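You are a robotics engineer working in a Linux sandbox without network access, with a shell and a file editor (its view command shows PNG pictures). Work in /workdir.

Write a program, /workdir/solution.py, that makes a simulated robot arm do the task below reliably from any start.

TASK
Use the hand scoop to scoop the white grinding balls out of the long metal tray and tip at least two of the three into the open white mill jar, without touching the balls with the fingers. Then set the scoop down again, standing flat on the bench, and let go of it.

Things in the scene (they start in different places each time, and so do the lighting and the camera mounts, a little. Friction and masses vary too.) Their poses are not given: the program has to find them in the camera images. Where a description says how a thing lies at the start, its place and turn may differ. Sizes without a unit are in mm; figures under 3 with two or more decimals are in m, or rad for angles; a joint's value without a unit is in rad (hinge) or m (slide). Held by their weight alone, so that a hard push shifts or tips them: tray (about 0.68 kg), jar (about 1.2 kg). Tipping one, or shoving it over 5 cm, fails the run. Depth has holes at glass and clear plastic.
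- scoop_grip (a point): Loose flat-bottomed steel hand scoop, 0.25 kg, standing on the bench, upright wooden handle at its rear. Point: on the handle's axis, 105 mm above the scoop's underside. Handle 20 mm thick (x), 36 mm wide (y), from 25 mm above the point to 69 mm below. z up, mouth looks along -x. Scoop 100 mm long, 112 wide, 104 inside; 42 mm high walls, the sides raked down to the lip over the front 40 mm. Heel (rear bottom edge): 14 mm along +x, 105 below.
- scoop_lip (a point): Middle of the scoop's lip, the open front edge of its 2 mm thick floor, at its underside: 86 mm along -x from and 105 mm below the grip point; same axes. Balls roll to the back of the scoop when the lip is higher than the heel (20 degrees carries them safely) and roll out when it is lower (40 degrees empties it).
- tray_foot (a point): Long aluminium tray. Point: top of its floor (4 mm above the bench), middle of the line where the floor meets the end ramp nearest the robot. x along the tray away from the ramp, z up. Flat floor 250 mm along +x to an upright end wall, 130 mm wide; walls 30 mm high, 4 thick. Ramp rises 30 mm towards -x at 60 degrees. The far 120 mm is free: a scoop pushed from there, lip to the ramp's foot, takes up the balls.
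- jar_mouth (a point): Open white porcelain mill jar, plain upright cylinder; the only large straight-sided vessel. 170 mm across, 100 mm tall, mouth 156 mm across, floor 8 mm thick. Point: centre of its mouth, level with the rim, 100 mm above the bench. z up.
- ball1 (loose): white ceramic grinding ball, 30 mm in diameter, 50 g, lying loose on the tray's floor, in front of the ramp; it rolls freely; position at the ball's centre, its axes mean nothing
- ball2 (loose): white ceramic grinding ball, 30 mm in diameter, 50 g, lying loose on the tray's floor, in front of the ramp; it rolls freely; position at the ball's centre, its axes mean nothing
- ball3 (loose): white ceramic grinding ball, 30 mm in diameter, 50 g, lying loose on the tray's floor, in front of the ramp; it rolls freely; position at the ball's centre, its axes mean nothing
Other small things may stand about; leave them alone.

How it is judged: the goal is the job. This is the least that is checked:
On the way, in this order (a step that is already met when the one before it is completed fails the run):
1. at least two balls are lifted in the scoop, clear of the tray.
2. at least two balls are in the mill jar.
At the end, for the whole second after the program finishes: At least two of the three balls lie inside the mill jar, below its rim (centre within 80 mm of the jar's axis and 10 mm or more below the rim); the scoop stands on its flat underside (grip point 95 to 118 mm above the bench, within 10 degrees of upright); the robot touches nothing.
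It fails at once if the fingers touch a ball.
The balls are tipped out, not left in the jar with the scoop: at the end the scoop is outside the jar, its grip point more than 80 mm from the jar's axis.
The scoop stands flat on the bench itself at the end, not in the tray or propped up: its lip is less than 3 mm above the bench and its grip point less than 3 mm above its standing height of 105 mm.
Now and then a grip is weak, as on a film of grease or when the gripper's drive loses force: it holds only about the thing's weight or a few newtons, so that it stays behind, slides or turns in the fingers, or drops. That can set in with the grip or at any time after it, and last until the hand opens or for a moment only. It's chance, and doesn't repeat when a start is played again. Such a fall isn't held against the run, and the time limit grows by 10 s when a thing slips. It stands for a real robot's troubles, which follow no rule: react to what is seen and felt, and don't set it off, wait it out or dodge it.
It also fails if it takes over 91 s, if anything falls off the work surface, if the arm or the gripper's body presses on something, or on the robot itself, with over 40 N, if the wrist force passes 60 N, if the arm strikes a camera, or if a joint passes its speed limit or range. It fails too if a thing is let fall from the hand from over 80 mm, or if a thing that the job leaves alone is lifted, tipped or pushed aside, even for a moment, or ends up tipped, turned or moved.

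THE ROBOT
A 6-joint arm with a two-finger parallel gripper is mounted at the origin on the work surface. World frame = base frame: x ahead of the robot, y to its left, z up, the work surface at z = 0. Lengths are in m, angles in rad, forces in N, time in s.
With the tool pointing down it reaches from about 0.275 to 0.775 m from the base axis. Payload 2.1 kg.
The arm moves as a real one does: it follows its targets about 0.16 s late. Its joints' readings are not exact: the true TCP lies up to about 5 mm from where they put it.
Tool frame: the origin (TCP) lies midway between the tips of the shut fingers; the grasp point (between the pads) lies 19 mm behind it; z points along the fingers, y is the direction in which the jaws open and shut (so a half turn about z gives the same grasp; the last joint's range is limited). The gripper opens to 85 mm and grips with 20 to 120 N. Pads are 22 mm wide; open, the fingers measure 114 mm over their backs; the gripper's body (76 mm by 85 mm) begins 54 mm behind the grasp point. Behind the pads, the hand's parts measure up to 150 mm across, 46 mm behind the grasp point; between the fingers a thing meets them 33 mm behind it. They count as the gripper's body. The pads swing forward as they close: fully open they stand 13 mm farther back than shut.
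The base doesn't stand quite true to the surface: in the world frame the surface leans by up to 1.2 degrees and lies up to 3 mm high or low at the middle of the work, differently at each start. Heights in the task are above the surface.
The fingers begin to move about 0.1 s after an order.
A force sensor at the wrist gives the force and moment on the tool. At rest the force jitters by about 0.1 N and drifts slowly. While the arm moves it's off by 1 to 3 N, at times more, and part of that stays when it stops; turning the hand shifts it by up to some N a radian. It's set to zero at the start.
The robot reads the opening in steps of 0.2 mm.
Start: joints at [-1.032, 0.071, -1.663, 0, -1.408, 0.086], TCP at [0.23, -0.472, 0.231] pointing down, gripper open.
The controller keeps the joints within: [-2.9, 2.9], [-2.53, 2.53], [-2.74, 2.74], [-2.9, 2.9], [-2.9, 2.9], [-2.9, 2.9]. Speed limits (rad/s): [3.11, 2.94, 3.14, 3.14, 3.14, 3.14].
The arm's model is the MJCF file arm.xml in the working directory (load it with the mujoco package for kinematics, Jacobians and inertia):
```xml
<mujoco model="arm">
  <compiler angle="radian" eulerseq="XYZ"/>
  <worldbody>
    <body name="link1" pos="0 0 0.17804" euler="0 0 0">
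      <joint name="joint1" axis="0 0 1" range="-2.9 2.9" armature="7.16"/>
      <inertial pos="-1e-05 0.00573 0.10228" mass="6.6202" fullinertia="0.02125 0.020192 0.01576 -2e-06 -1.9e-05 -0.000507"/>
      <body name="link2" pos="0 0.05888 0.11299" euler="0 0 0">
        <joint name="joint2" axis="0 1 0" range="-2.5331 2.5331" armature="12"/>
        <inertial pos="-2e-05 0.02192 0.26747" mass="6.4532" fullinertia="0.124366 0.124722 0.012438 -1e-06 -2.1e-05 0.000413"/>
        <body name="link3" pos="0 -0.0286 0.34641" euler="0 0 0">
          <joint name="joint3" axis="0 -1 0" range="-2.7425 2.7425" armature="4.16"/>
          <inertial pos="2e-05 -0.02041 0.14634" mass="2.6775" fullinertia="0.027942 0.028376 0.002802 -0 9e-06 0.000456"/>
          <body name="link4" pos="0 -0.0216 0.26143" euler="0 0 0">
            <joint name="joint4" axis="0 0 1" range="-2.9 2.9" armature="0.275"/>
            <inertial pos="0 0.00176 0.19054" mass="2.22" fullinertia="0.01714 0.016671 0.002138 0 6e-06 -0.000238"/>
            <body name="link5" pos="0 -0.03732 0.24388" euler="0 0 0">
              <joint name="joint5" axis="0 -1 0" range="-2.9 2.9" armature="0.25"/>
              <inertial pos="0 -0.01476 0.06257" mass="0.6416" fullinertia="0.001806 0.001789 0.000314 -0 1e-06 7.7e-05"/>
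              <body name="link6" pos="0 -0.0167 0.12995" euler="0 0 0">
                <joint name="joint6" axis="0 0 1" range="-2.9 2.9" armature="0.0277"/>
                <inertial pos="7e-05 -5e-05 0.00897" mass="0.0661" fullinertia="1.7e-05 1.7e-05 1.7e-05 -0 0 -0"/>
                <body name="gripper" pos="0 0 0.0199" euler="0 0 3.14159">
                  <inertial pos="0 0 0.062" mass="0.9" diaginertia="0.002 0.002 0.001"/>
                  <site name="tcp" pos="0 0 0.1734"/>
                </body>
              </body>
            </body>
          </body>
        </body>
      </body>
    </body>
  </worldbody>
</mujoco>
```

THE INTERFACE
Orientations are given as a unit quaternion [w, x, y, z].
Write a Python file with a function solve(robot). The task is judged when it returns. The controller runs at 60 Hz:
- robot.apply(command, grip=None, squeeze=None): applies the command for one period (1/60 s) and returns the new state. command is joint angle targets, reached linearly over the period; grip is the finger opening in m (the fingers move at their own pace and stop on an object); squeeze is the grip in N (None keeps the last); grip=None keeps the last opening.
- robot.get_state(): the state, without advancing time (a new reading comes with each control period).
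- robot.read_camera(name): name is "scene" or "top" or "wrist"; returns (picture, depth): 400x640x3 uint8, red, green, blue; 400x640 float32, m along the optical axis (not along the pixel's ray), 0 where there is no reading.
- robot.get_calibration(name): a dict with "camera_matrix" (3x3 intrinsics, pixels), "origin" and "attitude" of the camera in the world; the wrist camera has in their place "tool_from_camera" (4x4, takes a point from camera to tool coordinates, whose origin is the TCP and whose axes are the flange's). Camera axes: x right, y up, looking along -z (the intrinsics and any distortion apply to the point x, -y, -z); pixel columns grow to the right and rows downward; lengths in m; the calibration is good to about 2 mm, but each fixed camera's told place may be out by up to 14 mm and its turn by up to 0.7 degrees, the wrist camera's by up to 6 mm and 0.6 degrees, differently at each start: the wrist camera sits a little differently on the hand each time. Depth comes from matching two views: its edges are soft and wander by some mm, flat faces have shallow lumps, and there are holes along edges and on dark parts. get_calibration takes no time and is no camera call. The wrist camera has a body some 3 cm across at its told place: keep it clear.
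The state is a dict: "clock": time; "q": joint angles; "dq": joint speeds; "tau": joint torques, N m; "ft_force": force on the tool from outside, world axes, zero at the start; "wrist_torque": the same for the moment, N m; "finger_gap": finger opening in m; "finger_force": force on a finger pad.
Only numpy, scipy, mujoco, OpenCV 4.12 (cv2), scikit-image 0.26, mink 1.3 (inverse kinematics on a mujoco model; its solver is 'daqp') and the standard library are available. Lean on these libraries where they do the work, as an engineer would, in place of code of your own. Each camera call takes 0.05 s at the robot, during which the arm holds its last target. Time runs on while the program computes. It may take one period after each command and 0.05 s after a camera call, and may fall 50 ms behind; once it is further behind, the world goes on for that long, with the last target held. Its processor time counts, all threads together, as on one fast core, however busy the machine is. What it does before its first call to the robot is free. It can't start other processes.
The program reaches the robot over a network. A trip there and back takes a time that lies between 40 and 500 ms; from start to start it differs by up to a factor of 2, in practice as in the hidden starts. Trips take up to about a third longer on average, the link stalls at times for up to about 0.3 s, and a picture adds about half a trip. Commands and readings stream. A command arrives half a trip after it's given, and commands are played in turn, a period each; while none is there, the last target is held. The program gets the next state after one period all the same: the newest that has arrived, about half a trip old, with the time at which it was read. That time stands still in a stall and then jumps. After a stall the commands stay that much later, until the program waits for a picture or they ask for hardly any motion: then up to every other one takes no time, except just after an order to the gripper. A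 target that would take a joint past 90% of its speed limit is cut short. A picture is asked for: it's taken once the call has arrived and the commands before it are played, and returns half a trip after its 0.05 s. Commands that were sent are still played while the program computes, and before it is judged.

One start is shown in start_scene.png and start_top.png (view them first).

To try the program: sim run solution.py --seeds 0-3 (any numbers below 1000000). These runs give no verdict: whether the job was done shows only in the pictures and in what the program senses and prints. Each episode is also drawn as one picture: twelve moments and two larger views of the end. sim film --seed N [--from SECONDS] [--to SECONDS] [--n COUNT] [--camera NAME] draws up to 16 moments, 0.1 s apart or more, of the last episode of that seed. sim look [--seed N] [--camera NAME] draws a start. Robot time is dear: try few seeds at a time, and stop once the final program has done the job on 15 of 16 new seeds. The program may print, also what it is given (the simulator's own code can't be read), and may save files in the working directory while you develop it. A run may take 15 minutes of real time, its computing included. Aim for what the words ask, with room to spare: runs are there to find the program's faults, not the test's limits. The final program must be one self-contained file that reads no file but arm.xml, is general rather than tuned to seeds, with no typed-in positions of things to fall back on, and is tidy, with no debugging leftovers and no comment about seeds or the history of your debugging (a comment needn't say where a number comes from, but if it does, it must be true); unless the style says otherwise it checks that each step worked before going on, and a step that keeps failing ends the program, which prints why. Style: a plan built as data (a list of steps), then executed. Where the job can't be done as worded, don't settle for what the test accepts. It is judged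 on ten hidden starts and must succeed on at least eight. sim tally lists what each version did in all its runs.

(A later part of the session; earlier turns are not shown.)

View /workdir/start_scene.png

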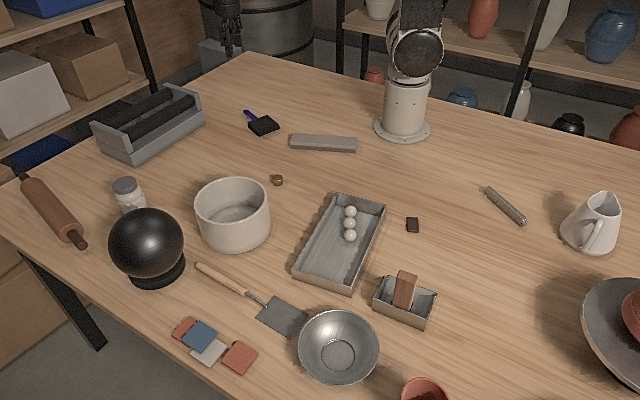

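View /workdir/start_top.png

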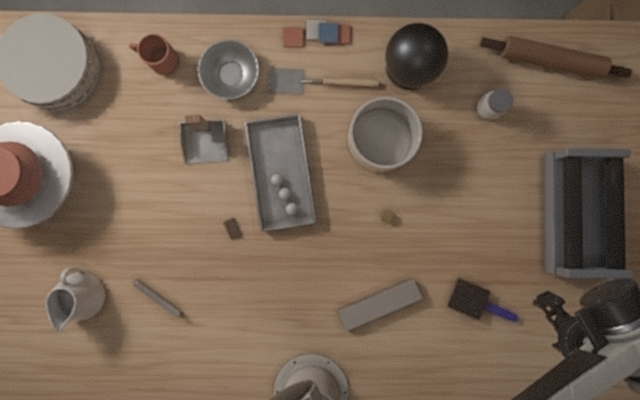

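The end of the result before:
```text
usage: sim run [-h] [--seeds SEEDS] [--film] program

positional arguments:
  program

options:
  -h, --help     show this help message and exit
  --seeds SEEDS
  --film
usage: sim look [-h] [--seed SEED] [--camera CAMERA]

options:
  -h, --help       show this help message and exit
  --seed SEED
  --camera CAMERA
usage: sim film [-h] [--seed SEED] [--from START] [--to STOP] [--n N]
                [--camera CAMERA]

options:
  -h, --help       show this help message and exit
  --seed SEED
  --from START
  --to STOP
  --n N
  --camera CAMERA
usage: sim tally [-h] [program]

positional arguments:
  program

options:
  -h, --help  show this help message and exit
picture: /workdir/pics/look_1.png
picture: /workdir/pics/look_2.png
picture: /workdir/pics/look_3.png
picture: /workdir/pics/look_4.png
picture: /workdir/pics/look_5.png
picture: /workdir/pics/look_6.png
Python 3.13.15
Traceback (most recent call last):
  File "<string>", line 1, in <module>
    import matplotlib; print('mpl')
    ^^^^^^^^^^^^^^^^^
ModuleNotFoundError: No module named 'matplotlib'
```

```bash
cd /workdir; python -c "
import cv2,numpy as np
I=[cv2.imread(f'pics/look_{i}.png') for i in range(1,7)]
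print(I[0].shape)
cv2.imwrite('pics/m.png',np.vstack([np.hstack(I[i:i+2]) for i in (0,2,4)]))"
```

View /workdir/pics/m.png

```text
(400, 640, 3)
```

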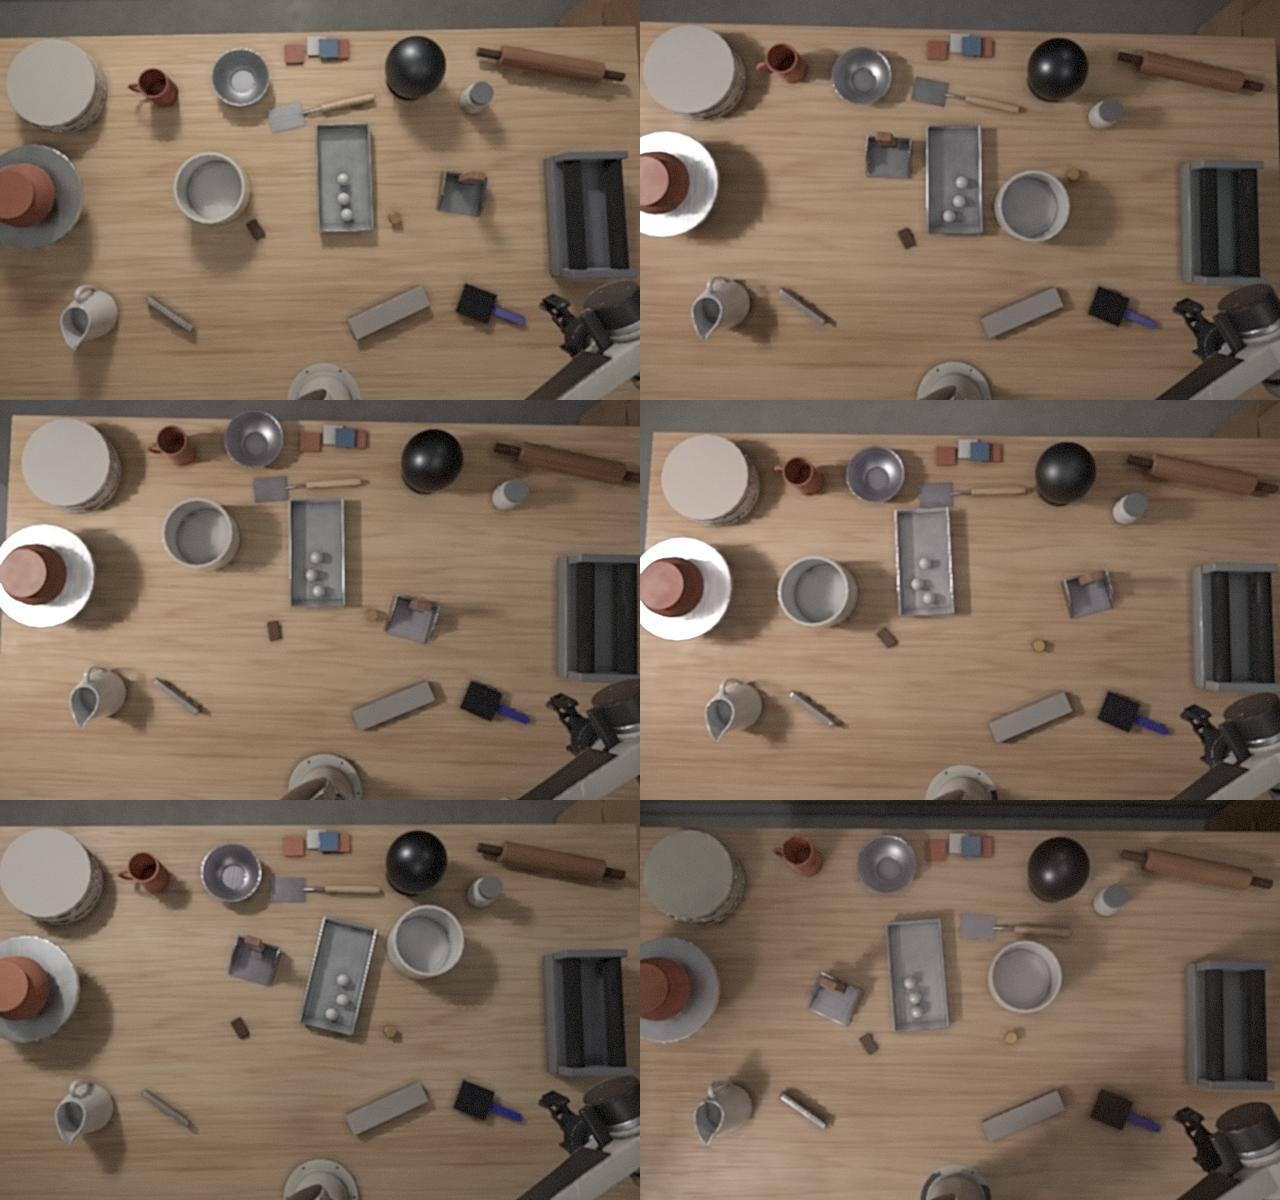

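```bash
mkdir -p /workdir/dev && cd /workdir && cat > dev/probe.py <<'E'
import numpy as np, mujoco, mink, pickle, time
from scipy.spatial.transform import Rotation as Rot
m=mujoco.MjModel.from_xml_path('arm.xml'); cfg=mink.Configuration(m)
task=mink.FrameTask('tcp','site',1.,1.,lm_damping=1e-6)
def fk(q):
    cfg.update(np.array(q)); return cfg.get_transform_frame_to_world('tcp','site').as_matrix()
def ik(T,q):
    cfg.update(np.array(q)); task.set_target(mink.SE3.from_matrix(T))
    for i in range(200):
        v=mink.solve_ik(cfg,[task],1.,'daqp',1e-6); v*=min(1,.2/(abs(v).max()+1e-9)); cfg.integrate_inplace(v,1.)
        if abs(v).max()<1e-6: break
    return cfg.q.copy()
def solve(robot):
    s=robot.get_state(); q=np.array(s['q']); out=[]; log=[]
    print(s); print(fk(q).round(3))
    cal={n:robot.get_calibration(n) for n in ('top','scene','wrist')}; print(cal)
    def shot(n):
        t=robot.get_state()['clock']; im,d=robot.read_camera(n); s=robot.get_state(); out.append((n,im,d,s)); print(n,t,s['clock'])
    shot('top'); shot('scene'); shot('wrist')
    def go(p,yaw,T,grip=None):
        nonlocal q
        M=np.eye(4); M[:3,:3]=Rot.from_euler('z',yaw).as_matrix()@np.diag([1,-1,-1]); M[:3,3]=p
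        q1=ik(M,q); print(q1.round(2)); n=int(T*60)
        for i in range(1,n+61):
            u=min(1,i/n); u=u**3*(10-15*u+6*u*u); c=q+(q1-q)*u; log.append((c,robot.apply(c,grip)))
        q=q1
    y0=np.arctan2(fk(q)[1,0],fk(q)[0,0]); print('yaw',y0)
    yy=np.pi/2*np.sign(y0)
    go([.53,-.2,.24],yy,2); shot('wrist')
    go([.53,0,.24],yy,1); shot('wrist')
    go([.53,.2,.24],yy,1); shot('wrist')
    go([.53,0,.15],yy,1.2,0.02); shot('wrist'); shot('top'); shot('scene')
    pickle.dump((cal,out,log),open('dev/probe.pkl','wb'))
E
sim run dev/probe.py --seeds 1
```

```text
seed 1: ran (12.29 s)
  peaks (forces smoothed over 0.04 s; joint_speed as a share of its limit): {'wrist_N': 1.11, 'joint_speed': 0.34}
  printed:
    {'clock': 0.0, 'q': array([-1.03150439e+00,  7.09509657e-02, -1.66333404e+00,  5.73789704e-05,
           -1.40770619e+00,  8.65065504e-02]), 'dq': array([-3.52257382e-04,  5.22483417e-04, -2.11023634e-03,  2.51380252e-05,
            2.33316310e-03,  2.35622913e-03]), 'tau': array([ 3.33292019e-01, -2.39155612e+01,  2.40015051e+01, -7.51725953e-01,
            1.90308108e-02,  5.32682295e-03]), 'ft_force': array([0., 0., 0.]), 'wrist_torque': array([0.00554659, 0.00369752, 0.00209002]), 'finger_force': 0.0, 'finger_gap': 0.08543200000000001}
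    [[ 0.437 -0.899 -0.     0.23 ]
     [-0.899 -0.437  0.    -0.472]
     [-0.    -0.    -1.     0.231]
     [ 0.     0.     0.     1.   ]]
    {'top': {'camera_matrix': array([[485.30355492,   0.        , 321.13497667],
           [  0.        , 485.30355492, 190.20325954],
           [  0.        ,   0.        ,   1.        ]]), 'origin': array([0.44397614, 0.00864696, 1.24514137]), 'attitude': array([-0.69963737, -0.02269263,  0.01884961,  0.71388885])}, 'scene': {'camera_matrix': array([[414.70469971,   0.        , 321.3678055 ],
           [  0.        , 414.70469971, 196.5312003 ],
           [  0.        ,   0.        ,   1.        ]]), 'origin': array([1.12241073, 0.36987819, 0.69231818]), 'attitude': array([0.44483511, 0.20843762, 0.35405459, 0.79581457])}, 'wrist': {'camera_matrix': array([[396.58249904,   0.        , 317.02068599],
           [  0.        , 396.58249904, 196.26347286],
           [  0.        ,   0.        ,   1.        ]]), 'tool_from_camera': array([[ 1.84502721e-03,  9.46922574e-01,  3.21456428e-01,
             8.27175707e-02],
           [ 9.99998087e-01, -1.53854297e-03, -1.20745013e-03,
             8.47873375e-03],
           [-6.48787258e-04,  3.21458041e-01, -9.46923602e-01,
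            -1.42102248e-01],
           [ 0.00000000e+00,  0.00000000e+00,  0.00000000e+00,
             1.00000000e+00]])}}
    top 0.0 0.1417
    scene 0.1417 0.325
    wrist 0.325 0.5333
    yaw -1.1180176059002955
    [-0.28  0.19 -1.52 -0.   -1.44  1.29]
    wrist 3.5167 3.725
    [ 0.09  0.08 -1.63 -0.   -1.43  1.66]
    wrist 5.725 5.9167
    [ 0.44  0.19 -1.52 -0.   -1.44  2.01]
    wrist 7.9333 8.15
    [ 0.09  0.14 -1.75 -0.   -1.25  1.66]
    wrist 10.35 10.55
    top 10.55 10.7333
    scene 10.7333 10.9417
seed 1 drawn, picture: /workdir/pics/film_1_1.png
1 run
```

```bash
cd /workdir && cat > dev/v.py <<'E'
import pickle,cv2,numpy as np
cal,out,log=pickle.load(open('dev/probe.pkl','rb'))
rows=[]
for n,im,d,s in out[:7]:
    lo,hi=np.percentile(d[d>0],[1,99]); 
    if n=='top': lo,hi=1.1,1.3
    print(n,d[d>0].min(),lo,hi)
    c=cv2.applyColorMap(np.clip((d-lo)/(hi-lo)*255,0,255).astype('u1'),cv2.COLORMAP_TURBO); c[d==0]=0
    rows.append(np.hstack([im[...,::-1],c]))
cv2.imwrite('pics/a.png',np.vstack(rows[:3])); cv2.imwrite('pics/b.png',np.vstack(rows[3:]))
for c,s in log[::12][:25]: print(round(s['clock'],3),c[0].round(3),s['q'][0].round(3),s['ft_force'].round(2),s['wrist_torque'].round(3))
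E
python dev/v.py
```

View /workdir/pics/a.png

View /workdir/pics/b.png

```text
top 0.63176936 1.1 1.3
scene 0.6062755 0.665673115849495 3.3985721683502166
wrist 0.08331585 0.09417999356985092 0.46138656973838804
wrist 0.083678976 0.09419168315827847 0.4823685097694397
wrist 0.08328524 0.09413059234619141 0.47754018247127533
wrist 0.08345197 0.09412302896380424 0.4821597531437874
wrist 0.08338767 0.09132493920624256 0.3640658444166184
0.55 -1.032 -1.032 [-0.01  0.01  0.16] [-0.003  0.    -0.001]
0.742 -1.023 -1.032 [ 0.02 -0.05  0.09] [ 0.001 -0.     0.003]
0.925 -0.983 -1.028 [-0.52  0.13 -0.11] [-0.004  0.015  0.002]
1.15 -0.901 -0.996 [-1.13 -0.49 -0.67] [-0.008  0.038 -0.005]
1.35 -0.782 -0.925 [-0.62 -0.34  0.29] [-0.014  0.034 -0.007]
1.55 -0.644 -0.816 [-0.44  0.09  0.11] [-0.021  0.018 -0.002]
1.742 -0.508 -0.701 [-1.17 -0.28 -0.65] [-0.029  0.021  0.003]
1.933 -0.395 -0.572 [ 1.07  0.33 -0.28] [-0.006 -0.012  0.001]
2.142 -0.32 -0.442 [ 0.33  1.41 -0.3 ] [ 0.024 -0.022 -0.004]
2.35 -0.286 -0.346 [0.24 0.62 0.36] [ 0.041 -0.027 -0.001]
2.542 -0.281 -0.297 [-0.02  0.62  0.03] [ 0.036 -0.014 -0.008]
2.742 -0.281 -0.282 [-0.22 -0.09  0.05] [ 0.005 -0.002 -0.003]
2.95 -0.281 -0.282 [-0.28 -0.09 -0.14] [-0.006  0.004 -0.004]
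3.142 -0.281 -0.281 [-0.22 -0.03 -0.01] [ 0.004 -0.002 -0.005]
3.35 -0.281 -0.281 [-0.27 -0.19  0.04] [-0.003 -0.004 -0.001]
3.742 -0.281 -0.281 [-0.2   0.03  0.02] [ 0.003 -0.003  0.001]
3.942 -0.255 -0.281 [-0.26 -0.1  -0.13] [-0.005  0.007 -0.008]
4.15 -0.154 -0.263 [-0.06 -1.38  0.24] [-0.08   0.005 -0.005]
4.325 -0.02 -0.193 [ 0.17 -1.01  0.11] [-0.049 -0.012 -0.005]
4.542 0.069 -0.055 [0.84 0.23 0.76] [ 0.025 -0.018 -0.005]
4.742 0.086 0.05 [0.39 0.94 0.06] [0.07  0.005 0.006]
4.942 0.086 0.084 [-0.09  0.22  0.08] [0.026 0.008 0.002]
5.142 0.086 0.084 [-0.03 -0.17  0.13] [ 0.003 -0.003  0.006]
5.35 0.086 0.084 [-0.12 -0.16  0.03] [ 0.    -0.    -0.003]
5.525 0.086 0.085 [-0.04 -0.17  0.15] [-0.005 -0.    -0.009]
```

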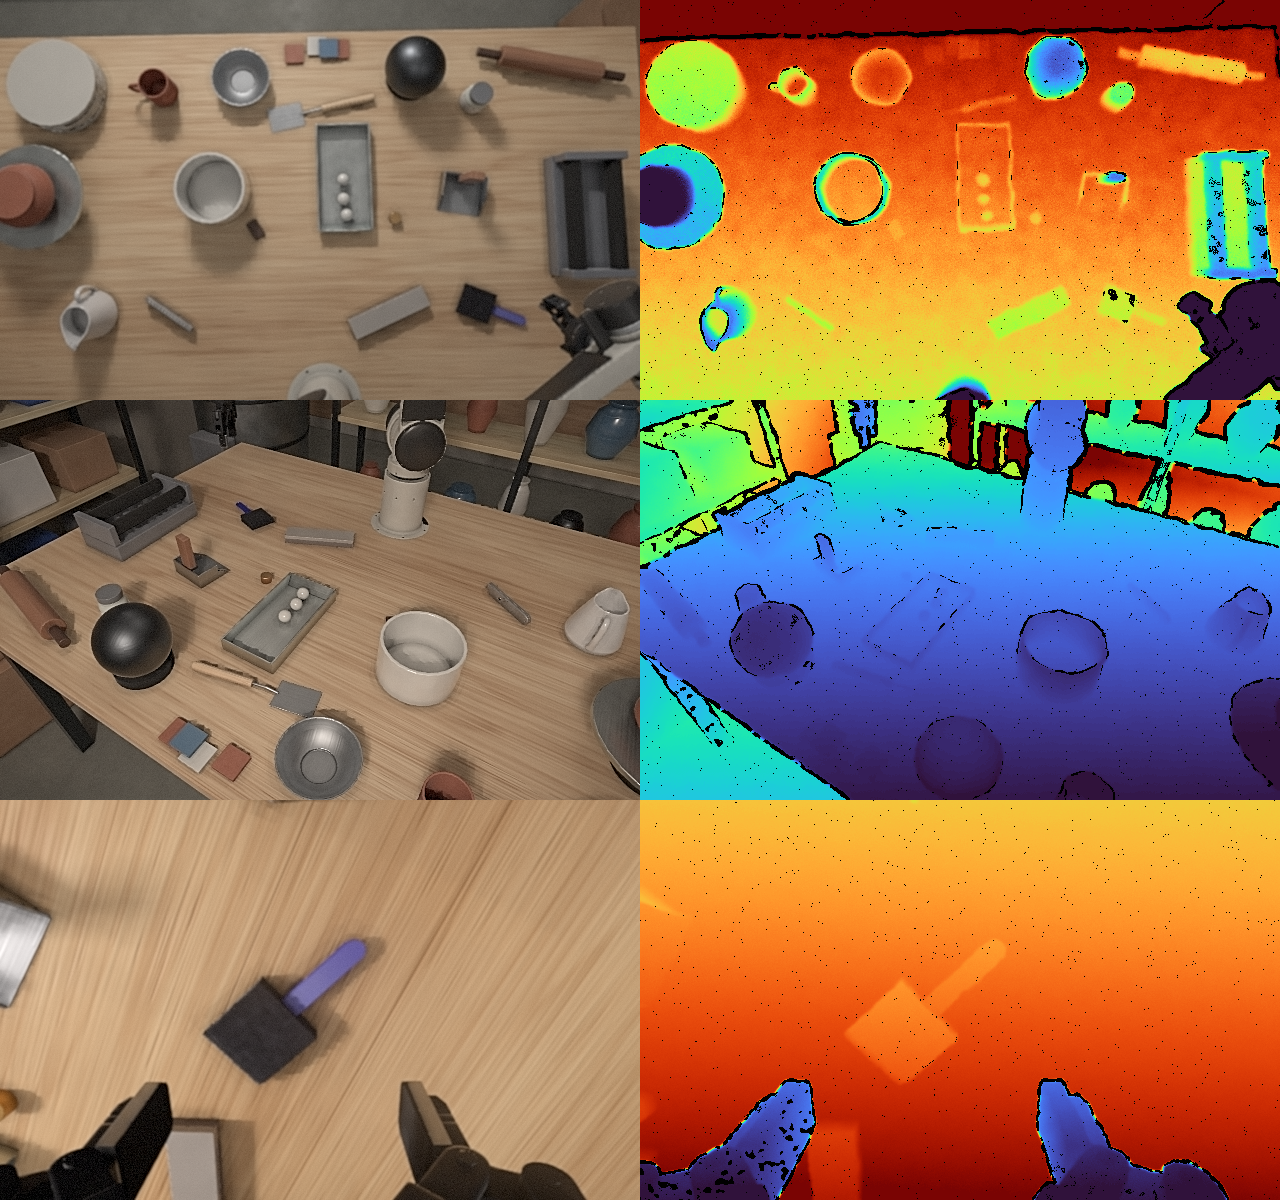

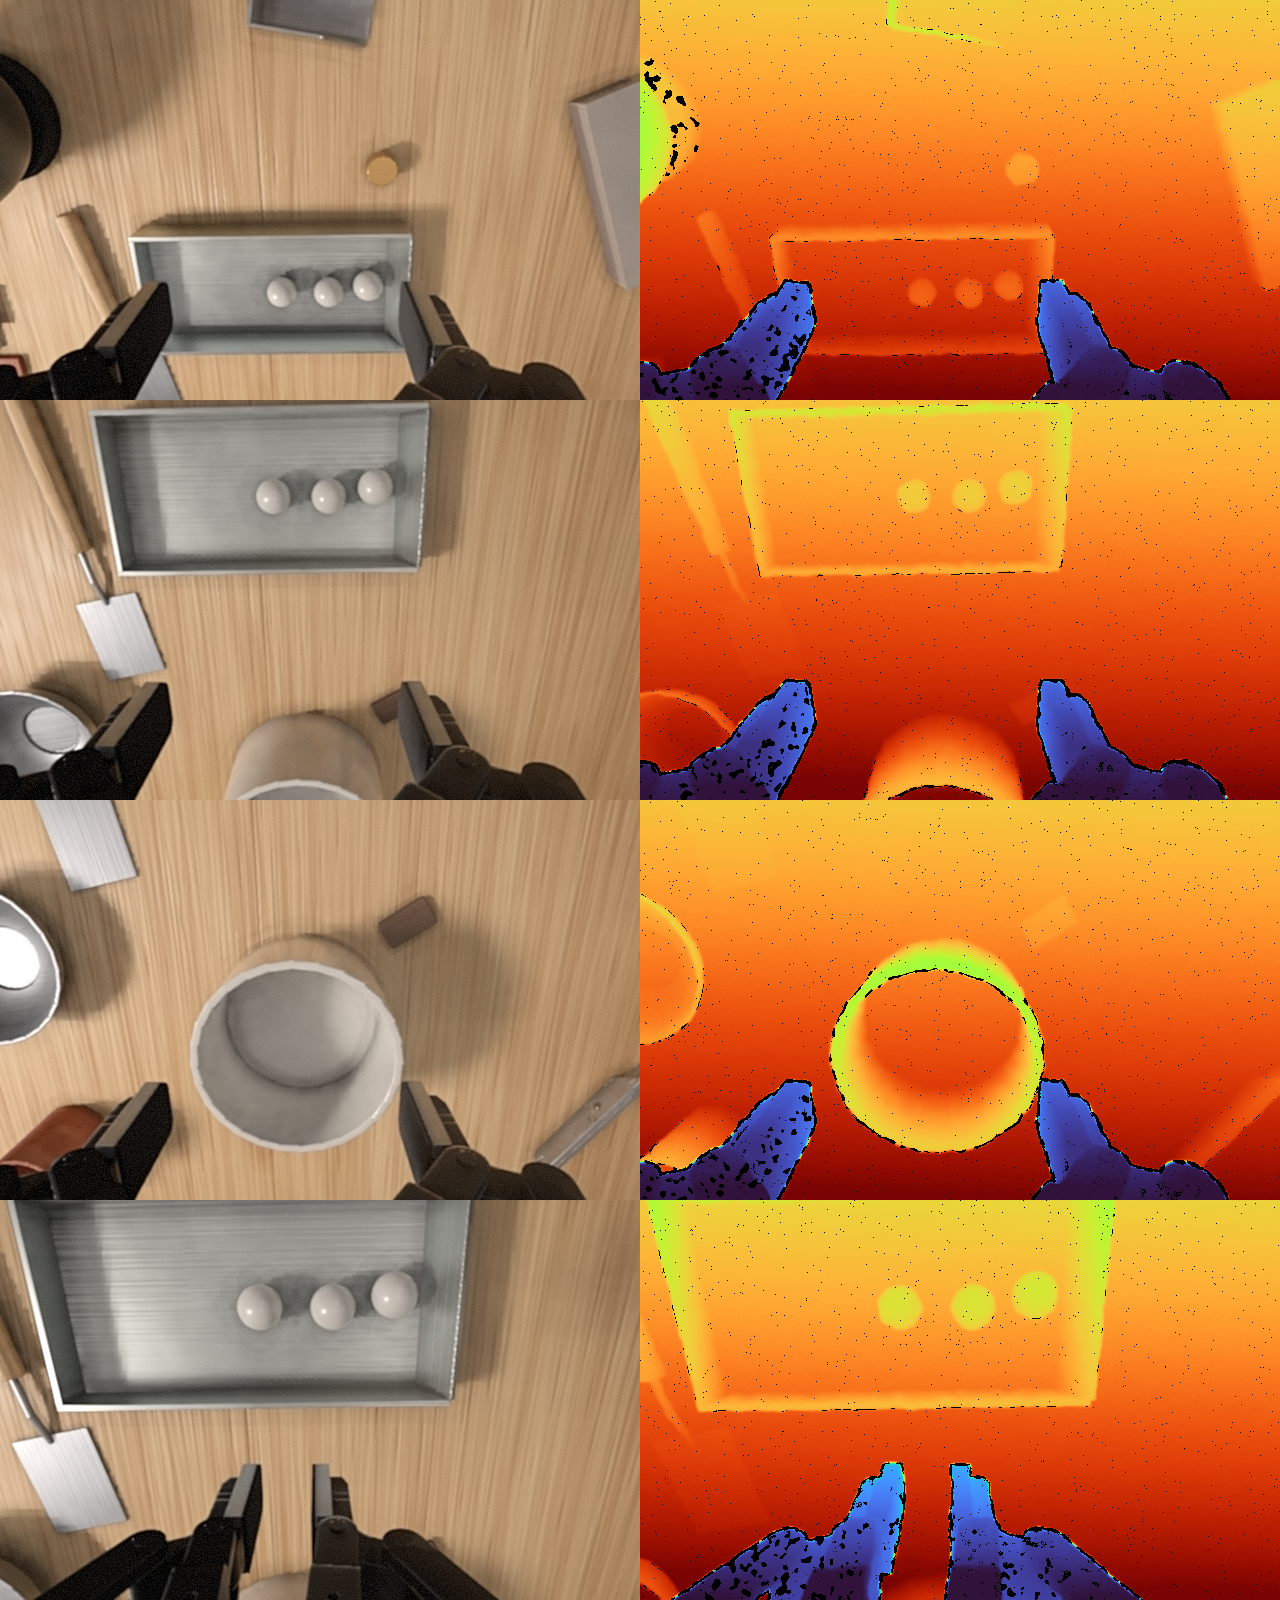

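```bash
cd /workdir && cat > dev/v2.py <<'E'
import pickle,cv2,numpy as np,sys
sys.path.insert(0,'dev')
from probe import *
cal,out,log=pickle.load(open('dev/probe.pkl','rb'))
def cloud(n,d,s):
    c=cal[n];K=c['camera_matrix']
    if n=='wrist': T=fk(s['q'])@c['tool_from_camera']
    else:
        T=np.eye(4);T[:3,:3]=Rot.from_quat(c['attitude'],scalar_first=True).as_matrix();T[:3,3]=c['origin']
    v,u=np.mgrid[:400,:640]
    P=np.stack([(u-K[0,2])/K[0,0]*d,-(v-K[1,2])/K[1,1]*d,-d],-1)
    return P@T[:3,:3].T+T[:3,3]
ims=[]
for n,im,d,s in out[:2]+out[3:7]:
    P=cloud(n,d,s); ok=(d>0)&(abs(P[...,2])<.04)&(P[...,0]>.2)&(P[...,0]<.78)&(abs(P[...,1])<.5); p=P[ok]
    A=np.c_[p[:,0]-.53,p[:,1],np.ones(len(p))]; w=np.ones(len(p),bool)
    for t in (.01,.005,.003,.002,.002,.002):
        c=np.linalg.lstsq(A[w],p[w,2],rcond=None)[0]; r=p[:,2]-A@c; w=abs(r)<t
    print(n,np.degrees(c[:2]).round(2),(c[2]*1e3).round(1),r[abs(r)<.006].std())
    p=P[d>0]; h=p[:,2]-(p[:,0]-.53)*c[0]-p[:,1]*c[1]-c[2]
    H=np.full((400,700),-1.); i=((.75-p[:,0])*1e3).astype(int); j=((.35-p[:,1])*1e3).astype(int); k=(i>=0)&(i<400)&(j>=0)&(j<700)&(h<.14)
    np.maximum.at(H,(i[k],j[k]),h[k])
    if n!='wrist': H=cv2.dilate(H,np.ones((3,3)))
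    C=cv2.applyColorMap(np.clip((H+.005)/.05*255,0,255).astype('u1'),cv2.COLORMAP_TURBO);C[H<-.5]=0; ims.append(C)
cv2.imwrite('pics/a.png',np.vstack([np.hstack(ims[i:i+2]) for i in (0,2,4)]))
E
python dev/v2.py
```

View /workdir/pics/a.png

```text
top [-1.05  0.53] -8.4 0.00268752419541601
scene [-0.8   0.26] -11.0 0.002037050341603189
wrist [-0.63 -0.05] 1.3 0.0014990895542148707
wrist [-0.37 -0.29] 2.3 0.0016250414831448217
wrist [-0.61  0.12] 0.5 0.0010589539831926521
wrist [-0.22 -0.59] 3.1 0.0016556975660223438
```

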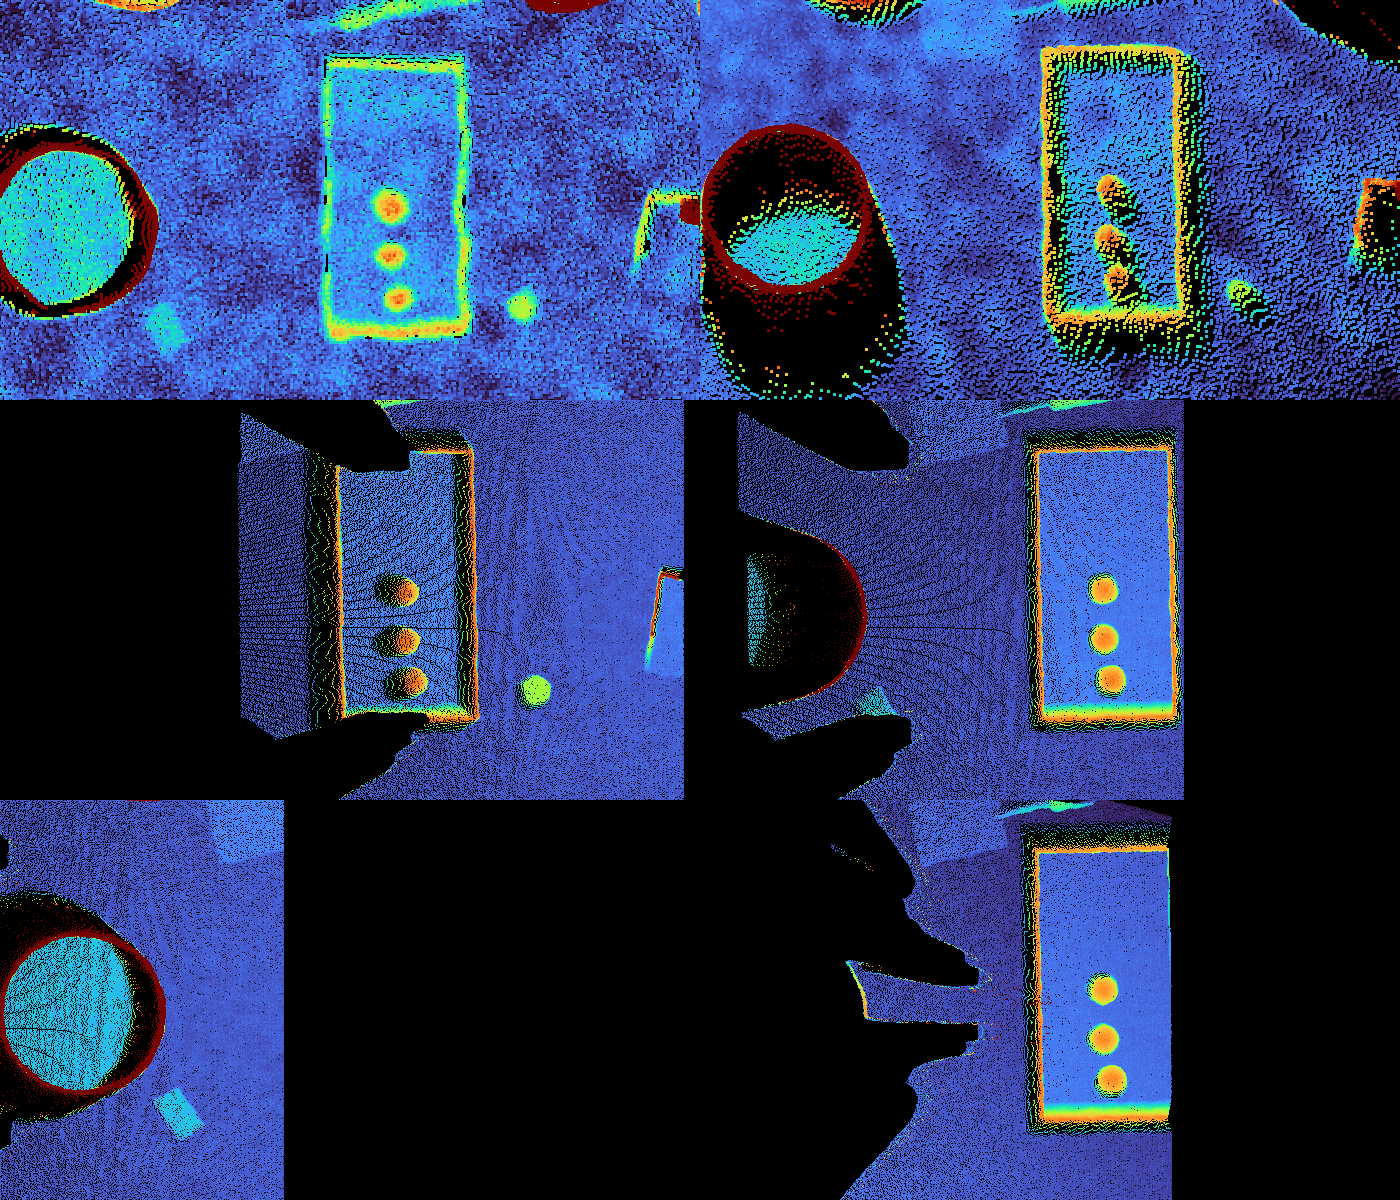

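```bash
cd /workdir && cat > dev/v3.py <<'E'
import pickle,cv2,numpy as np,sys
cal,out,log=pickle.load(open('dev/probe.pkl','rb'))
c=cal['wrist'];K=c['camera_matrix'];T=c['tool_from_camera']
rows=[]
for n,im,d,s in (out[2],out[4],out[6]):
    v,u=np.mgrid[:400,:640]
    P=np.stack([(u-K[0,2])/K[0,0]*d,-(v-K[1,2])/K[1,1]*d,-d],-1)@T[:3,:3].T+T[:3,3]
    p=P[(d>0)&(P[...,2]<.02)]*1e3
    A=np.full((400,1400,3),255,'u1')
    for g in range(-100,100,10):
        for x in (400+g*5,1100+g*5 if abs(g)<50 else 0): cv2.line(A,(x,0),(x,400),(200,200,200) if g else (0,0,255))
        cv2.line(A,(0,80-g*5),(1400,80-g*5),(200,200,200) if g else (0,0,255))
    for a,o in ((1,400),(0,1100)):
        i=(80-p[:,2]*5).astype(int);j=(o+p[:,a]*5).astype(int);k=(i>=0)&(i<400)&(j>=0)&(j<1400);A[i[k],j[k]]=0
    rows.append(A);print(s['finger_gap'])
cv2.imwrite('pics/a.png',np.vstack(rows))
E
python dev/v3.py
```

View /workdir/pics/a.png

```text
0.08543200000000001
0.08543200000000001
0.01991
```

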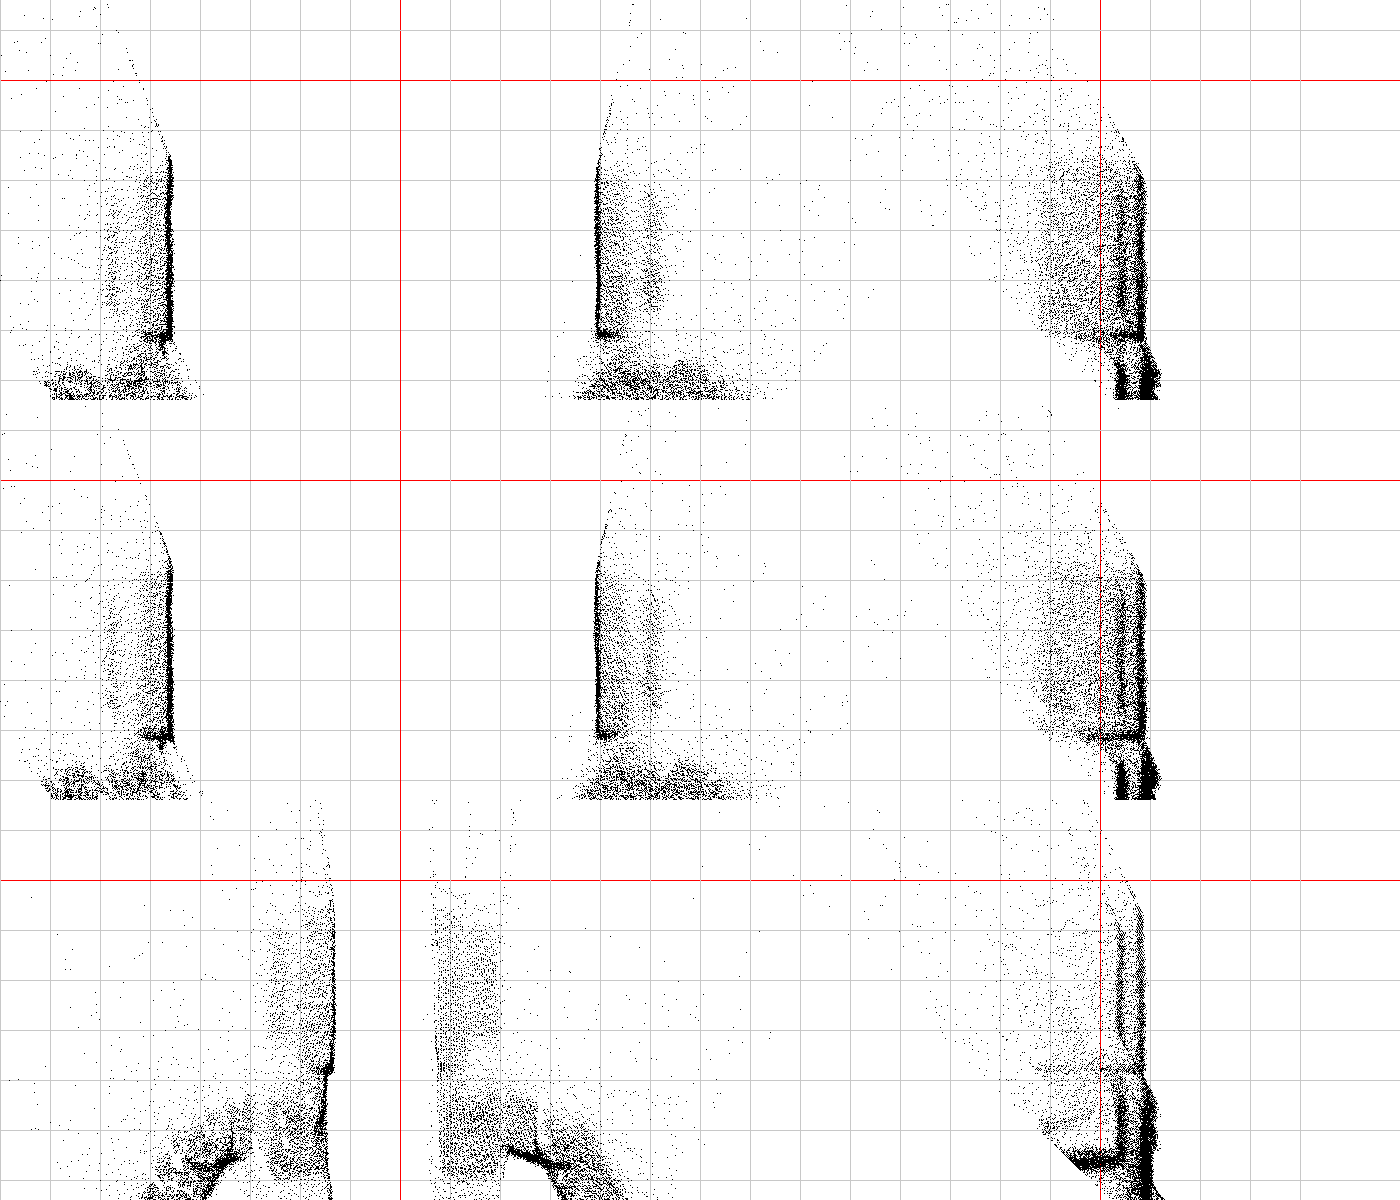

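```bash
cd /workdir && cat > dev/p1.py <<'E'
"""Scoop the grinding balls out of the tray, tip them into the mill jar, put the scoop back.

The top camera gives rough places; the wrist camera refines them by fitting shape models to
its depth, and keeps track of the scoop in the hand. The job itself is the list PLAN at the end.
Poses are 4x4 matrices, in the world frame unless named otherwise. Units: m, rad, N, s.
"""
from collections import Counter
from dataclasses import dataclass
from typing import Callable

import cv2
import mink
import mujoco
import numpy as np
from numpy.linalg import inv, norm
from scipy.interpolate import interp1d
from scipy.ndimage import convolve1d
from scipy.spatial import cKDTree
from scipy.spatial.transform import Rotation

RATE = 60
DEG = np.pi / 180

BALL_RADIUS = 0.015
SCOOP_LENGTH = 0.100
TRAY_LENGTH = 0.250
TRAY_FLOOR = 0.004
TRAY_WALL = 0.030
RAMP_SLOPE = np.tan(60 * DEG)
JAR_HEIGHT = 0.100


class StepFailed(Exception):
    """A step did not have the result it should."""


class GripSlipped(StepFailed):
    """The scoop has moved in the fingers or left them."""


# ---------------------------------------------------------------- poses

def pose(x=0.0, y=0.0, z=0.0, yaw=0.0, pitch=0.0):
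    """A pose from a place, a turn about z and then one about y (positive: -x end up)."""
    result = np.eye(4)
    result[:3, :3] = Rotation.from_euler("ZY", [yaw, pitch]).as_matrix()
    result[:3, 3] = x, y, z
    return result


def twist_pose(shift, rotvec):
    result = pose(*shift)
    result[:3, :3] = Rotation.from_rotvec(rotvec).as_matrix()
    return result


def transform(frame, points):
    return np.asarray(points) @ frame[:3, :3].T + frame[:3, 3]


def rotvec_of(frame):
    return Rotation.from_matrix(frame[:3, :3]).as_rotvec()


def yaw_of(frame):
    return np.arctan2(frame[1, 0], frame[0, 0])


def tilt_of(frame):
    return np.arccos(np.clip(frame[2, 2], -1, 1))


def blend(start, end, share):
    """The pose a share of the way along the straight move from start to end."""
    step = inv(start) @ end
    return start @ twist_pose(share * step[:3, 3], share * rotvec_of(step))


# ---------------------------------------------------------------- shapes

SPACING = 0.002


def spaced(low, high):
    count = max(1, round((high - low) / SPACING))
    return low + (np.arange(count) + 0.5) * (high - low) / count


def prism(outline, y_low, y_high):
    """Surface points and normals of a convex anticlockwise (x, z) outline drawn out along y; mm."""
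    outline, y_low, y_high = np.array(outline) / 1000, y_low / 1000, y_high / 1000
    low, high = outline.min(0), outline.max(0)
    cap = np.stack(np.meshgrid(spaced(low[0], high[0]), spaced(low[1], high[1])), -1).reshape(-1, 2)
    faces = []
    for a, b in zip(outline, np.roll(outline, -1, 0)):
        along = (b - a) / norm(b - a)
        out = np.array([along[1], -along[0]])
        cap = cap[(cap - a) @ out <= 0]
        s, y = (g.ravel() for g in np.meshgrid(spaced(0, norm(b - a)), spaced(y_low, y_high)))
        faces.append((np.c_[a[0] + s * along[0], y, a[1] + s * along[1]], (out[0], 0, out[1])))
    for y, side in ((y_low, -1), (y_high, 1)):
        faces.append((np.insert(cap, 1, y, axis=1), (0, side, 0)))
    return np.vstack([np.c_[points, np.tile(normal, (len(points), 1))] for points, normal in faces])


def box(x_low, x_high, y_low, y_high, z_low, z_high):
    return prism([(x_low, z_low), (x_high, z_low), (x_high, z_high), (x_low, z_high)], y_low, y_high)


def lathe(outline):
    """Surface points and normals of an (r, z) line turned about z, solid on its left; mm."""
    outline, rings = np.array(outline) / 1000, []
    for a, b in zip(outline, outline[1:]):
        along = (b - a) / norm(b - a)
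        for r, z in a + np.outer(spaced(0, norm(b - a)), along):
            angle = spaced(0, 2 * np.pi * r) / r
            c, s, one = np.cos(angle), np.sin(angle), np.ones(len(angle))
            rings.append(np.c_[r * c, r * s, z * one, along[1] * c, along[1] * s, -along[0] * one])
    return np.vstack(rings)


class Shape:
    """A rigid thing as surface samples; `base` is its origin's height when it stands on the bench."""

    def __init__(self, name, parts, base=0.0):
        samples = np.vstack(parts)
        self.name, self.base = name, base
        self.points, self.normals = samples[:, :3], samples[:, 3:]
        self.low, self.high = self.points.min(0), self.points.max(0)
        self.tree = cKDTree(self.points)

    def encloses(self, local, margin):
        """Which points, given in the shape's frame, lie in its bounding box grown by margin."""
        return np.all((local > self.low - margin) & (local < self.high + margin), axis=1)

    def facing(self, eye):
        return np.einsum("ij,ij->i", eye - self.points, self.normals) > 0


# Origins: the scoop's lip, the tray's foot, the middle of the jar's underside.
SCOOP_SIDE = [(0, 0), (100, 0), (100, 42), (40, 42), (0, 2)]
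SCOOP = Shape("scoop", [box(0, 100, -52, 52, 0, 2), box(96, 100, -52, 52, 2, 42),
                        prism(SCOOP_SIDE, -56, -52), prism(SCOOP_SIDE, 52, 56),
                        box(76, 96, -18, 18, 36, 130)])
TRAY = Shape("tray", [box(0, 250, -65, 65, -4, 0), box(250, 254, -65, 65, -4, 30),
                      box(-21, 254, -69, -65, -4, 30), box(-21, 254, 65, 69, -4, 30),
                      prism([(-3.5, -2), (0, 0), (-17.3, 30), (-20.8, 28)], -65, 65)], TRAY_FLOOR)
JAR = Shape("jar", [lathe([(85, 0), (85, 100), (78, 100), (78, 8), (0, 8)])])
GRIP_POINT = np.array([0.086, 0.0, 0.105])


# ---------------------------------------------------------------- seeing

class View:
    """One depth picture, taken from the pose `camera`, and its points in the world."""

    def __init__(self, depth, intrinsics, camera):
        self.depth, self.intrinsics, self.camera = depth, intrinsics, camera
        row, column = np.nonzero(depth > 0)
        z = depth[row, column].astype(float)
        x = (column - intrinsics[0, 2]) / intrinsics[0, 0] * z
        y = (row - intrinsics[1, 2]) / intrinsics[1, 1] * z
        self.points = transform(camera, np.c_[x, -y, -z])

    def depth_beyond(self, points):
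        """How far behind each point the camera saw a surface; NaN where it has no reading."""
        local = transform(inv(self.camera), points) * (1, -1, -1)
        pixel = local @ self.intrinsics.T
        column, row = np.rint(pixel[:, :2] / np.maximum(pixel[:, 2:], 1e-3)).astype(int).T
        rows, columns = self.depth.shape
        inside = (row >= 0) & (row < rows) & (column >= 0) & (column < columns)
        seen = self.depth[row.clip(0, rows - 1), column.clip(0, columns - 1)]
        return np.where(inside & (seen > 0), seen - local[:, 2], np.nan)

    def agreement(self, shape, frame):
        """Shares of the shape's near side that the picture confirms, and that it sees through."""
        near_side = shape.points[shape.facing(transform(inv(frame), self.camera[:3, 3]))]
        beyond = self.depth_beyond(transform(frame, near_side))
        return np.mean(np.abs(beyond) < 0.005), np.mean(beyond > 0.012)


def thinned(points, count):
    return points[::max(1, len(points) // count)]


def fit_bench(points):
    """The bench's frame: the world frame lifted and leaned onto the main plane near z = 0."""
    near = (np.abs(points[:, 2]) < 0.05) & (np.abs(points[:, 0] - 0.45) < 0.35) & (np.abs(points[:, 1]) < 0.6)
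    points = thinned(points[near], 6000)
    terms = np.c_[points[:, :2], np.ones(len(points))]
    plane = np.array([0, 0, np.median(points[:, 2])])
    for band in (0.02, 0.01, 0.005, 0.003, 0.003, 0.002, 0.002):
        on = np.abs(points[:, 2] - terms @ plane) < band
        plane = np.linalg.lstsq(terms[on], points[on, 2], rcond=None)[0]
    return twist_pose((0, 0, plane[2]), (plane[1], -plane[0], 0))


CELL = 0.004


def height_map(points, centre, half_size, ceiling):
    """Blurred map of the square root of the height, so that low walls count beside tall parts."""
    size = 2 * np.ceil(np.broadcast_to(half_size, 2) / CELL).astype(int) + 1
    cell = np.rint((points[:, :2] - centre) / CELL).astype(int) + size // 2
    keep = np.all((cell >= 0) & (cell < size), axis=1)
    heights = np.zeros(size, np.float32)
    np.maximum.at(heights, tuple(cell[keep].T), points[keep, 2].astype(np.float32))
    heights = cv2.morphologyEx(heights, cv2.MORPH_CLOSE, np.ones((3, 3)))
    return cv2.GaussianBlur(np.sqrt(np.clip(heights, 0.006, ceiling)), (0, 0), 1.2)


def search(shape, points, bench, centre, reach, yaws, count=1):
    """The best matches, best first, for the shape standing on the bench within reach of centre."""
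    middle = (shape.low + shape.high) / 2 * (1, 1, 0)
    half = norm((shape.high - middle)[:2]) + 0.012
    model = shape.points - middle + (0, 0, shape.base)
    ceiling = model[:, 2].max() * 1.3
    scene = height_map(transform(inv(bench), points), centre, np.add(reach, half), ceiling)
    template = height_map(model, (0, 0), half, ceiling)
    outline = cv2.dilate(cv2.morphologyEx((template > 1.1 * template.min()).astype(np.uint8),
                                          cv2.MORPH_CLOSE, np.ones((41, 41)), borderValue=0), np.ones((3, 3)))
    scores = []
    for yaw in yaws:
        turn = cv2.getRotationMatrix2D((len(template) // 2,) * 2, yaw / DEG, 1)
        turned, mask = (cv2.warpAffine(image, turn, template.shape, borderMode=cv2.BORDER_REPLICATE)
                        for image in (template, outline))
        squares = cv2.matchTemplate(scene, turned, cv2.TM_SQDIFF, mask=mask.astype(np.float32))
        scores.append(squares / mask.sum())
    scores, found = np.array(scores), []
    for _ in range(count):
        k, i, j = np.unravel_index(np.argmin(scores), scores.shape)
        x, y = centre + (np.array([i, j]) - np.array(scores.shape[1:]) // 2) * CELL
        found.append(bench @ pose(x, y, shape.base, yaws[k]) @ pose(*-middle))
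        print('   ',shape.name,round(x,3),round(y,3),round(yaws[k]/DEG),round(float(np.sqrt(scores[k,i,j])),4))
        scores[:, max(0, i - 12):i + 13, max(0, j - 12):j + 13] = np.inf
    return found


def fit(shape, frame, points, eye, gates=(0.012, 0.008, 0.005, 0.003)):
    """Refine a pose by robust point-to-plane ICP against points seen from eye."""
    facing = shape.facing(transform(inv(frame), eye))
    model, normals = shape.points[facing], shape.normals[facing]
    tree = cKDTree(model)
    points = thinned(points[shape.encloses(transform(inv(frame), points), gates[0])], 4000)
    for gate in np.repeat(gates, 3):
        local = transform(inv(frame), points)
        distance, nearest = tree.query(local, distance_upper_bound=gate)
        paired = np.isfinite(distance)
        local, nearest = local[paired], nearest[paired]
        normal = normals[nearest]
        error = np.einsum("ij,ij->i", local - model[nearest], normal)
        jacobian = np.c_[normal, np.cross(local, normal)]
        weighted = jacobian.T / (1 + (3 * error / gate) ** 2)
        step = np.linalg.solve(weighted @ jacobian + np.diag([2, 2, 2, 0.01, 0.01, 0.01]), weighted @ error)
        frame = frame @ twist_pose(step[:3], step[3:])
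    return frame


def find_balls(view, shape, frame, floor):
    """Centres, in the shape's frame, of the balls seen lying on its floor at the height `floor`."""
    local = transform(inv(frame), view.points)
    local = local[shape.encloses(local, 0.004) & (np.abs(local[:, 2] - floor - 0.024) < 0.010)]
    local = local[np.isinf(shape.tree.query(local, distance_upper_bound=0.005)[0])]
    if len(local) == 0:
        return np.empty((0, 3))
    grid = np.mgrid[shape.low[0]:shape.high[0]:0.003, shape.low[1]:shape.high[1]:0.003].reshape(2, -1).T
    centres = np.c_[grid, np.full(len(grid), floor + BALL_RADIUS)]
    centres = centres[shape.tree.query(centres)[0] > BALL_RADIUS - 0.004]
    tree = cKDTree(local)
    outer, inner = (tree.query_ball_point(centres, BALL_RADIUS + d, return_length=True) for d in (0.002, -0.003))
    disc = np.pi * (BALL_RADIUS * view.intrinsics[0, 0] / norm(transform(frame, centres) - view.camera[:3, 3], axis=1)) ** 2
    votes, balls = (outer - 3 * inner) / disc, []
    while len(balls) < 3 and votes.max() > 0.3:
        print('    ball', votes.max().round(2), (centres[np.argmax(votes)]*1e3).round())
        balls.append(centres[np.argmax(votes)])
        votes[norm(centres - balls[-1], axis=1) < 0.025] = 0
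    print('    next', votes.max().round(2))
    return np.reshape(balls, (-1, 3))


def pad_offset(points):
    """The shift that puts the open fingers' pads, as seen in the tool frame, where they belong."""
    pads = points[(np.abs(points[:, 2] + 0.033) < 0.009) & (np.abs(points[:, 0]) < 0.02)]
    sides = [pads[np.abs(pads[:, 1] - y) < 0.02] for y in (-0.045, 0.045)]
    if min(map(len, sides)) < 100:
        raise StepFailed("the wrist camera does not see the fingers")
    middle = (np.percentile(sides[0][:, 1], 85) + np.percentile(sides[1][:, 1], 15)) / 2
    near_edge = np.mean([np.percentile(side[:, 0], 88) for side in sides])
    return np.array([0.011 - near_edge, -middle, 0.0])
E
cat > dev/t1.py <<'E'
import sys,pickle,time; sys.path.insert(0,'dev')
from p1 import *
from probe import fk
cal,out,log=pickle.load(open('dev/probe.pkl','rb'))
c=cal['top'];T=pose(*c['origin']);T[:3,:3]=Rotation.from_quat(c['attitude'],scalar_first=True).as_matrix()
t=time.time();v=View(out[0][2],c['camera_matrix'],T);b=fit_bench(v.points)
tr=search(TRAY,v.points,b,(.55,0),(.25,.45),np.arange(-90,90,4)*DEG,3)
j=search(JAR,v.points,b,(.55,0),(.25,.45),[0],3)
s=search(SCOOP,v.points,b,(.55,0),(.25,.45),np.arange(-180,180,10)*DEG,3);print(time.time()-t)
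c=cal['wrist'];o=pad_offset(View(out[2][2],c['camera_matrix'],c['tool_from_camera']).points);print(o)
for k,sh,f in ((4,TRAY,tr[0]),(3,TRAY,tr[0]),(6,TRAY,tr[0]),(5,JAR,j[0])):
    t=time.time();v=View(out[k][2],c['camera_matrix'],fk(out[k][3]['q'])@pose(*o)@c['tool_from_camera']);p=v.points[v.points[:,2]<.14];b=fit_bench(p)
    f=search(sh,p,b,transform(f,(sh.low+sh.high)/2)[:2],.04,yaw_of(f)+np.arange(-8,9,2)*DEG)[0]
    f=fit(sh,f,p,v.camera[:3,3]);print(f[:3,3].round(4),(rotvec_of(f)/DEG).round(2),v.agreement(sh,f),time.time()-t)
    find_balls(v,sh,f,0 if sh is TRAY else .008);print(time.time()-t)
E
python dev/t1.py
```

```text
Traceback (most recent call last):
  File "/workdir/dev/t1.py", line 7, in <module>
    tr=search(TRAY,v.points,b,(.55,0),(.25,.45),np.arange(-90,90,4)*DEG,3)
  File "/workdir/dev/p1.py", line 227, in search
    squares = cv2.matchTemplate(scene, turned, cv2.TM_SQDIFF, mask=mask.astype(np.float32))
cv2.error: OpenCV(4.12.0) /io/opencv/modules/imgproc/src/templmatch.cpp:1168: error: (-215:Assertion failed) (depth == CV_8U || depth == CV_32F) && type == _templ.type() && _img.dims() <= 2 in function 'matchTemplate'
```

```bash
cd /workdir && python - <<'E'
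s=open('dev/p1.py').read()
s=s.replace("np.clip(heights, 0.006, ceiling))","np.clip(heights, 0.006, float(ceiling)))")
a=s.index("    outline = cv2.dilate"); b=s.index("    scores = []")
s=s[:a]+"    outline = convex_hull_image(template > 1.05 * template.min()).astype(np.float32)\n"+s[b:]
s=s.replace("mask=mask.astype(np.float32)","mask=mask").replace("import Rotation\n","import Rotation\nfrom skimage.morphology import convex_hull_image\n")
open('dev/p1.py','w').write(s)
E
python dev/t1.py
```

```text
    tray 0.55 -0.044 2 0.0214
    tray 0.318 0.324 -38 0.0229
    tray 0.798 0.016 -82 0.0235
    jar 0.522 0.28 0 0.0382
    jar 0.614 -0.04 0 0.0683
    jar 0.494 -0.04 0 0.0688
    scoop 0.498 -0.344 -10 0.0249
    scoop 0.57 -0.356 170 0.0306
    scoop 0.43 0.336 10 0.0405
0.36713576316833496
[0.00276996 0.00324206 0.        ]
    tray 0.562 -0.056 2 0.0249
[ 0.4457 -0.0606  0.0057] [0.05 0.61 1.23] (np.float64(0.9056127280762675), np.float64(0.0027148178546625417)) 0.07345986366271973
    ball 1.06 [21. -3. 15.]
    ball 0.98 [63.  3. 15.]
    ball 0.98 [111.   3.  15.]
    next 0.12
0.1111764907836914
    tray 0.57 -0.056 2 0.0348
[ 0.4434 -0.0614  0.0061] [-0.12  0.67  1.26] (np.float64(0.7471997029519153), np.float64(0.003094250881861501)) 0.08261609077453613
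    ball 0.99 [21. -3. 15.]
    ball 0.99 [63.  3. 15.]
    ball 0.94 [111.   3.  15.]
    next 0.17
0.11741971969604492
    tray 0.562 -0.056 2 0.0288
[ 0.4455 -0.0604  0.0059] [0.02 0.6  1.16] (np.float64(0.8202538039017615), np.float64(0.0005050823915651241)) 0.07879209518432617
    ball 1.12 [21. -6. 15.]
    ball 1.0 [111.   3.  15.]
    ball 1.0 [63.  3. 15.]
    next 0.12
0.12219119071960449
    jar 0.531 0.272 -6 0.0582
[0.533  0.2674 0.0009] [ 0.04  0.61 -5.8 ] (np.float64(0.795850717265817), np.float64(0.014288163685203178)) 0.07495522499084473
    next 0.01
0.0912482738494873
```

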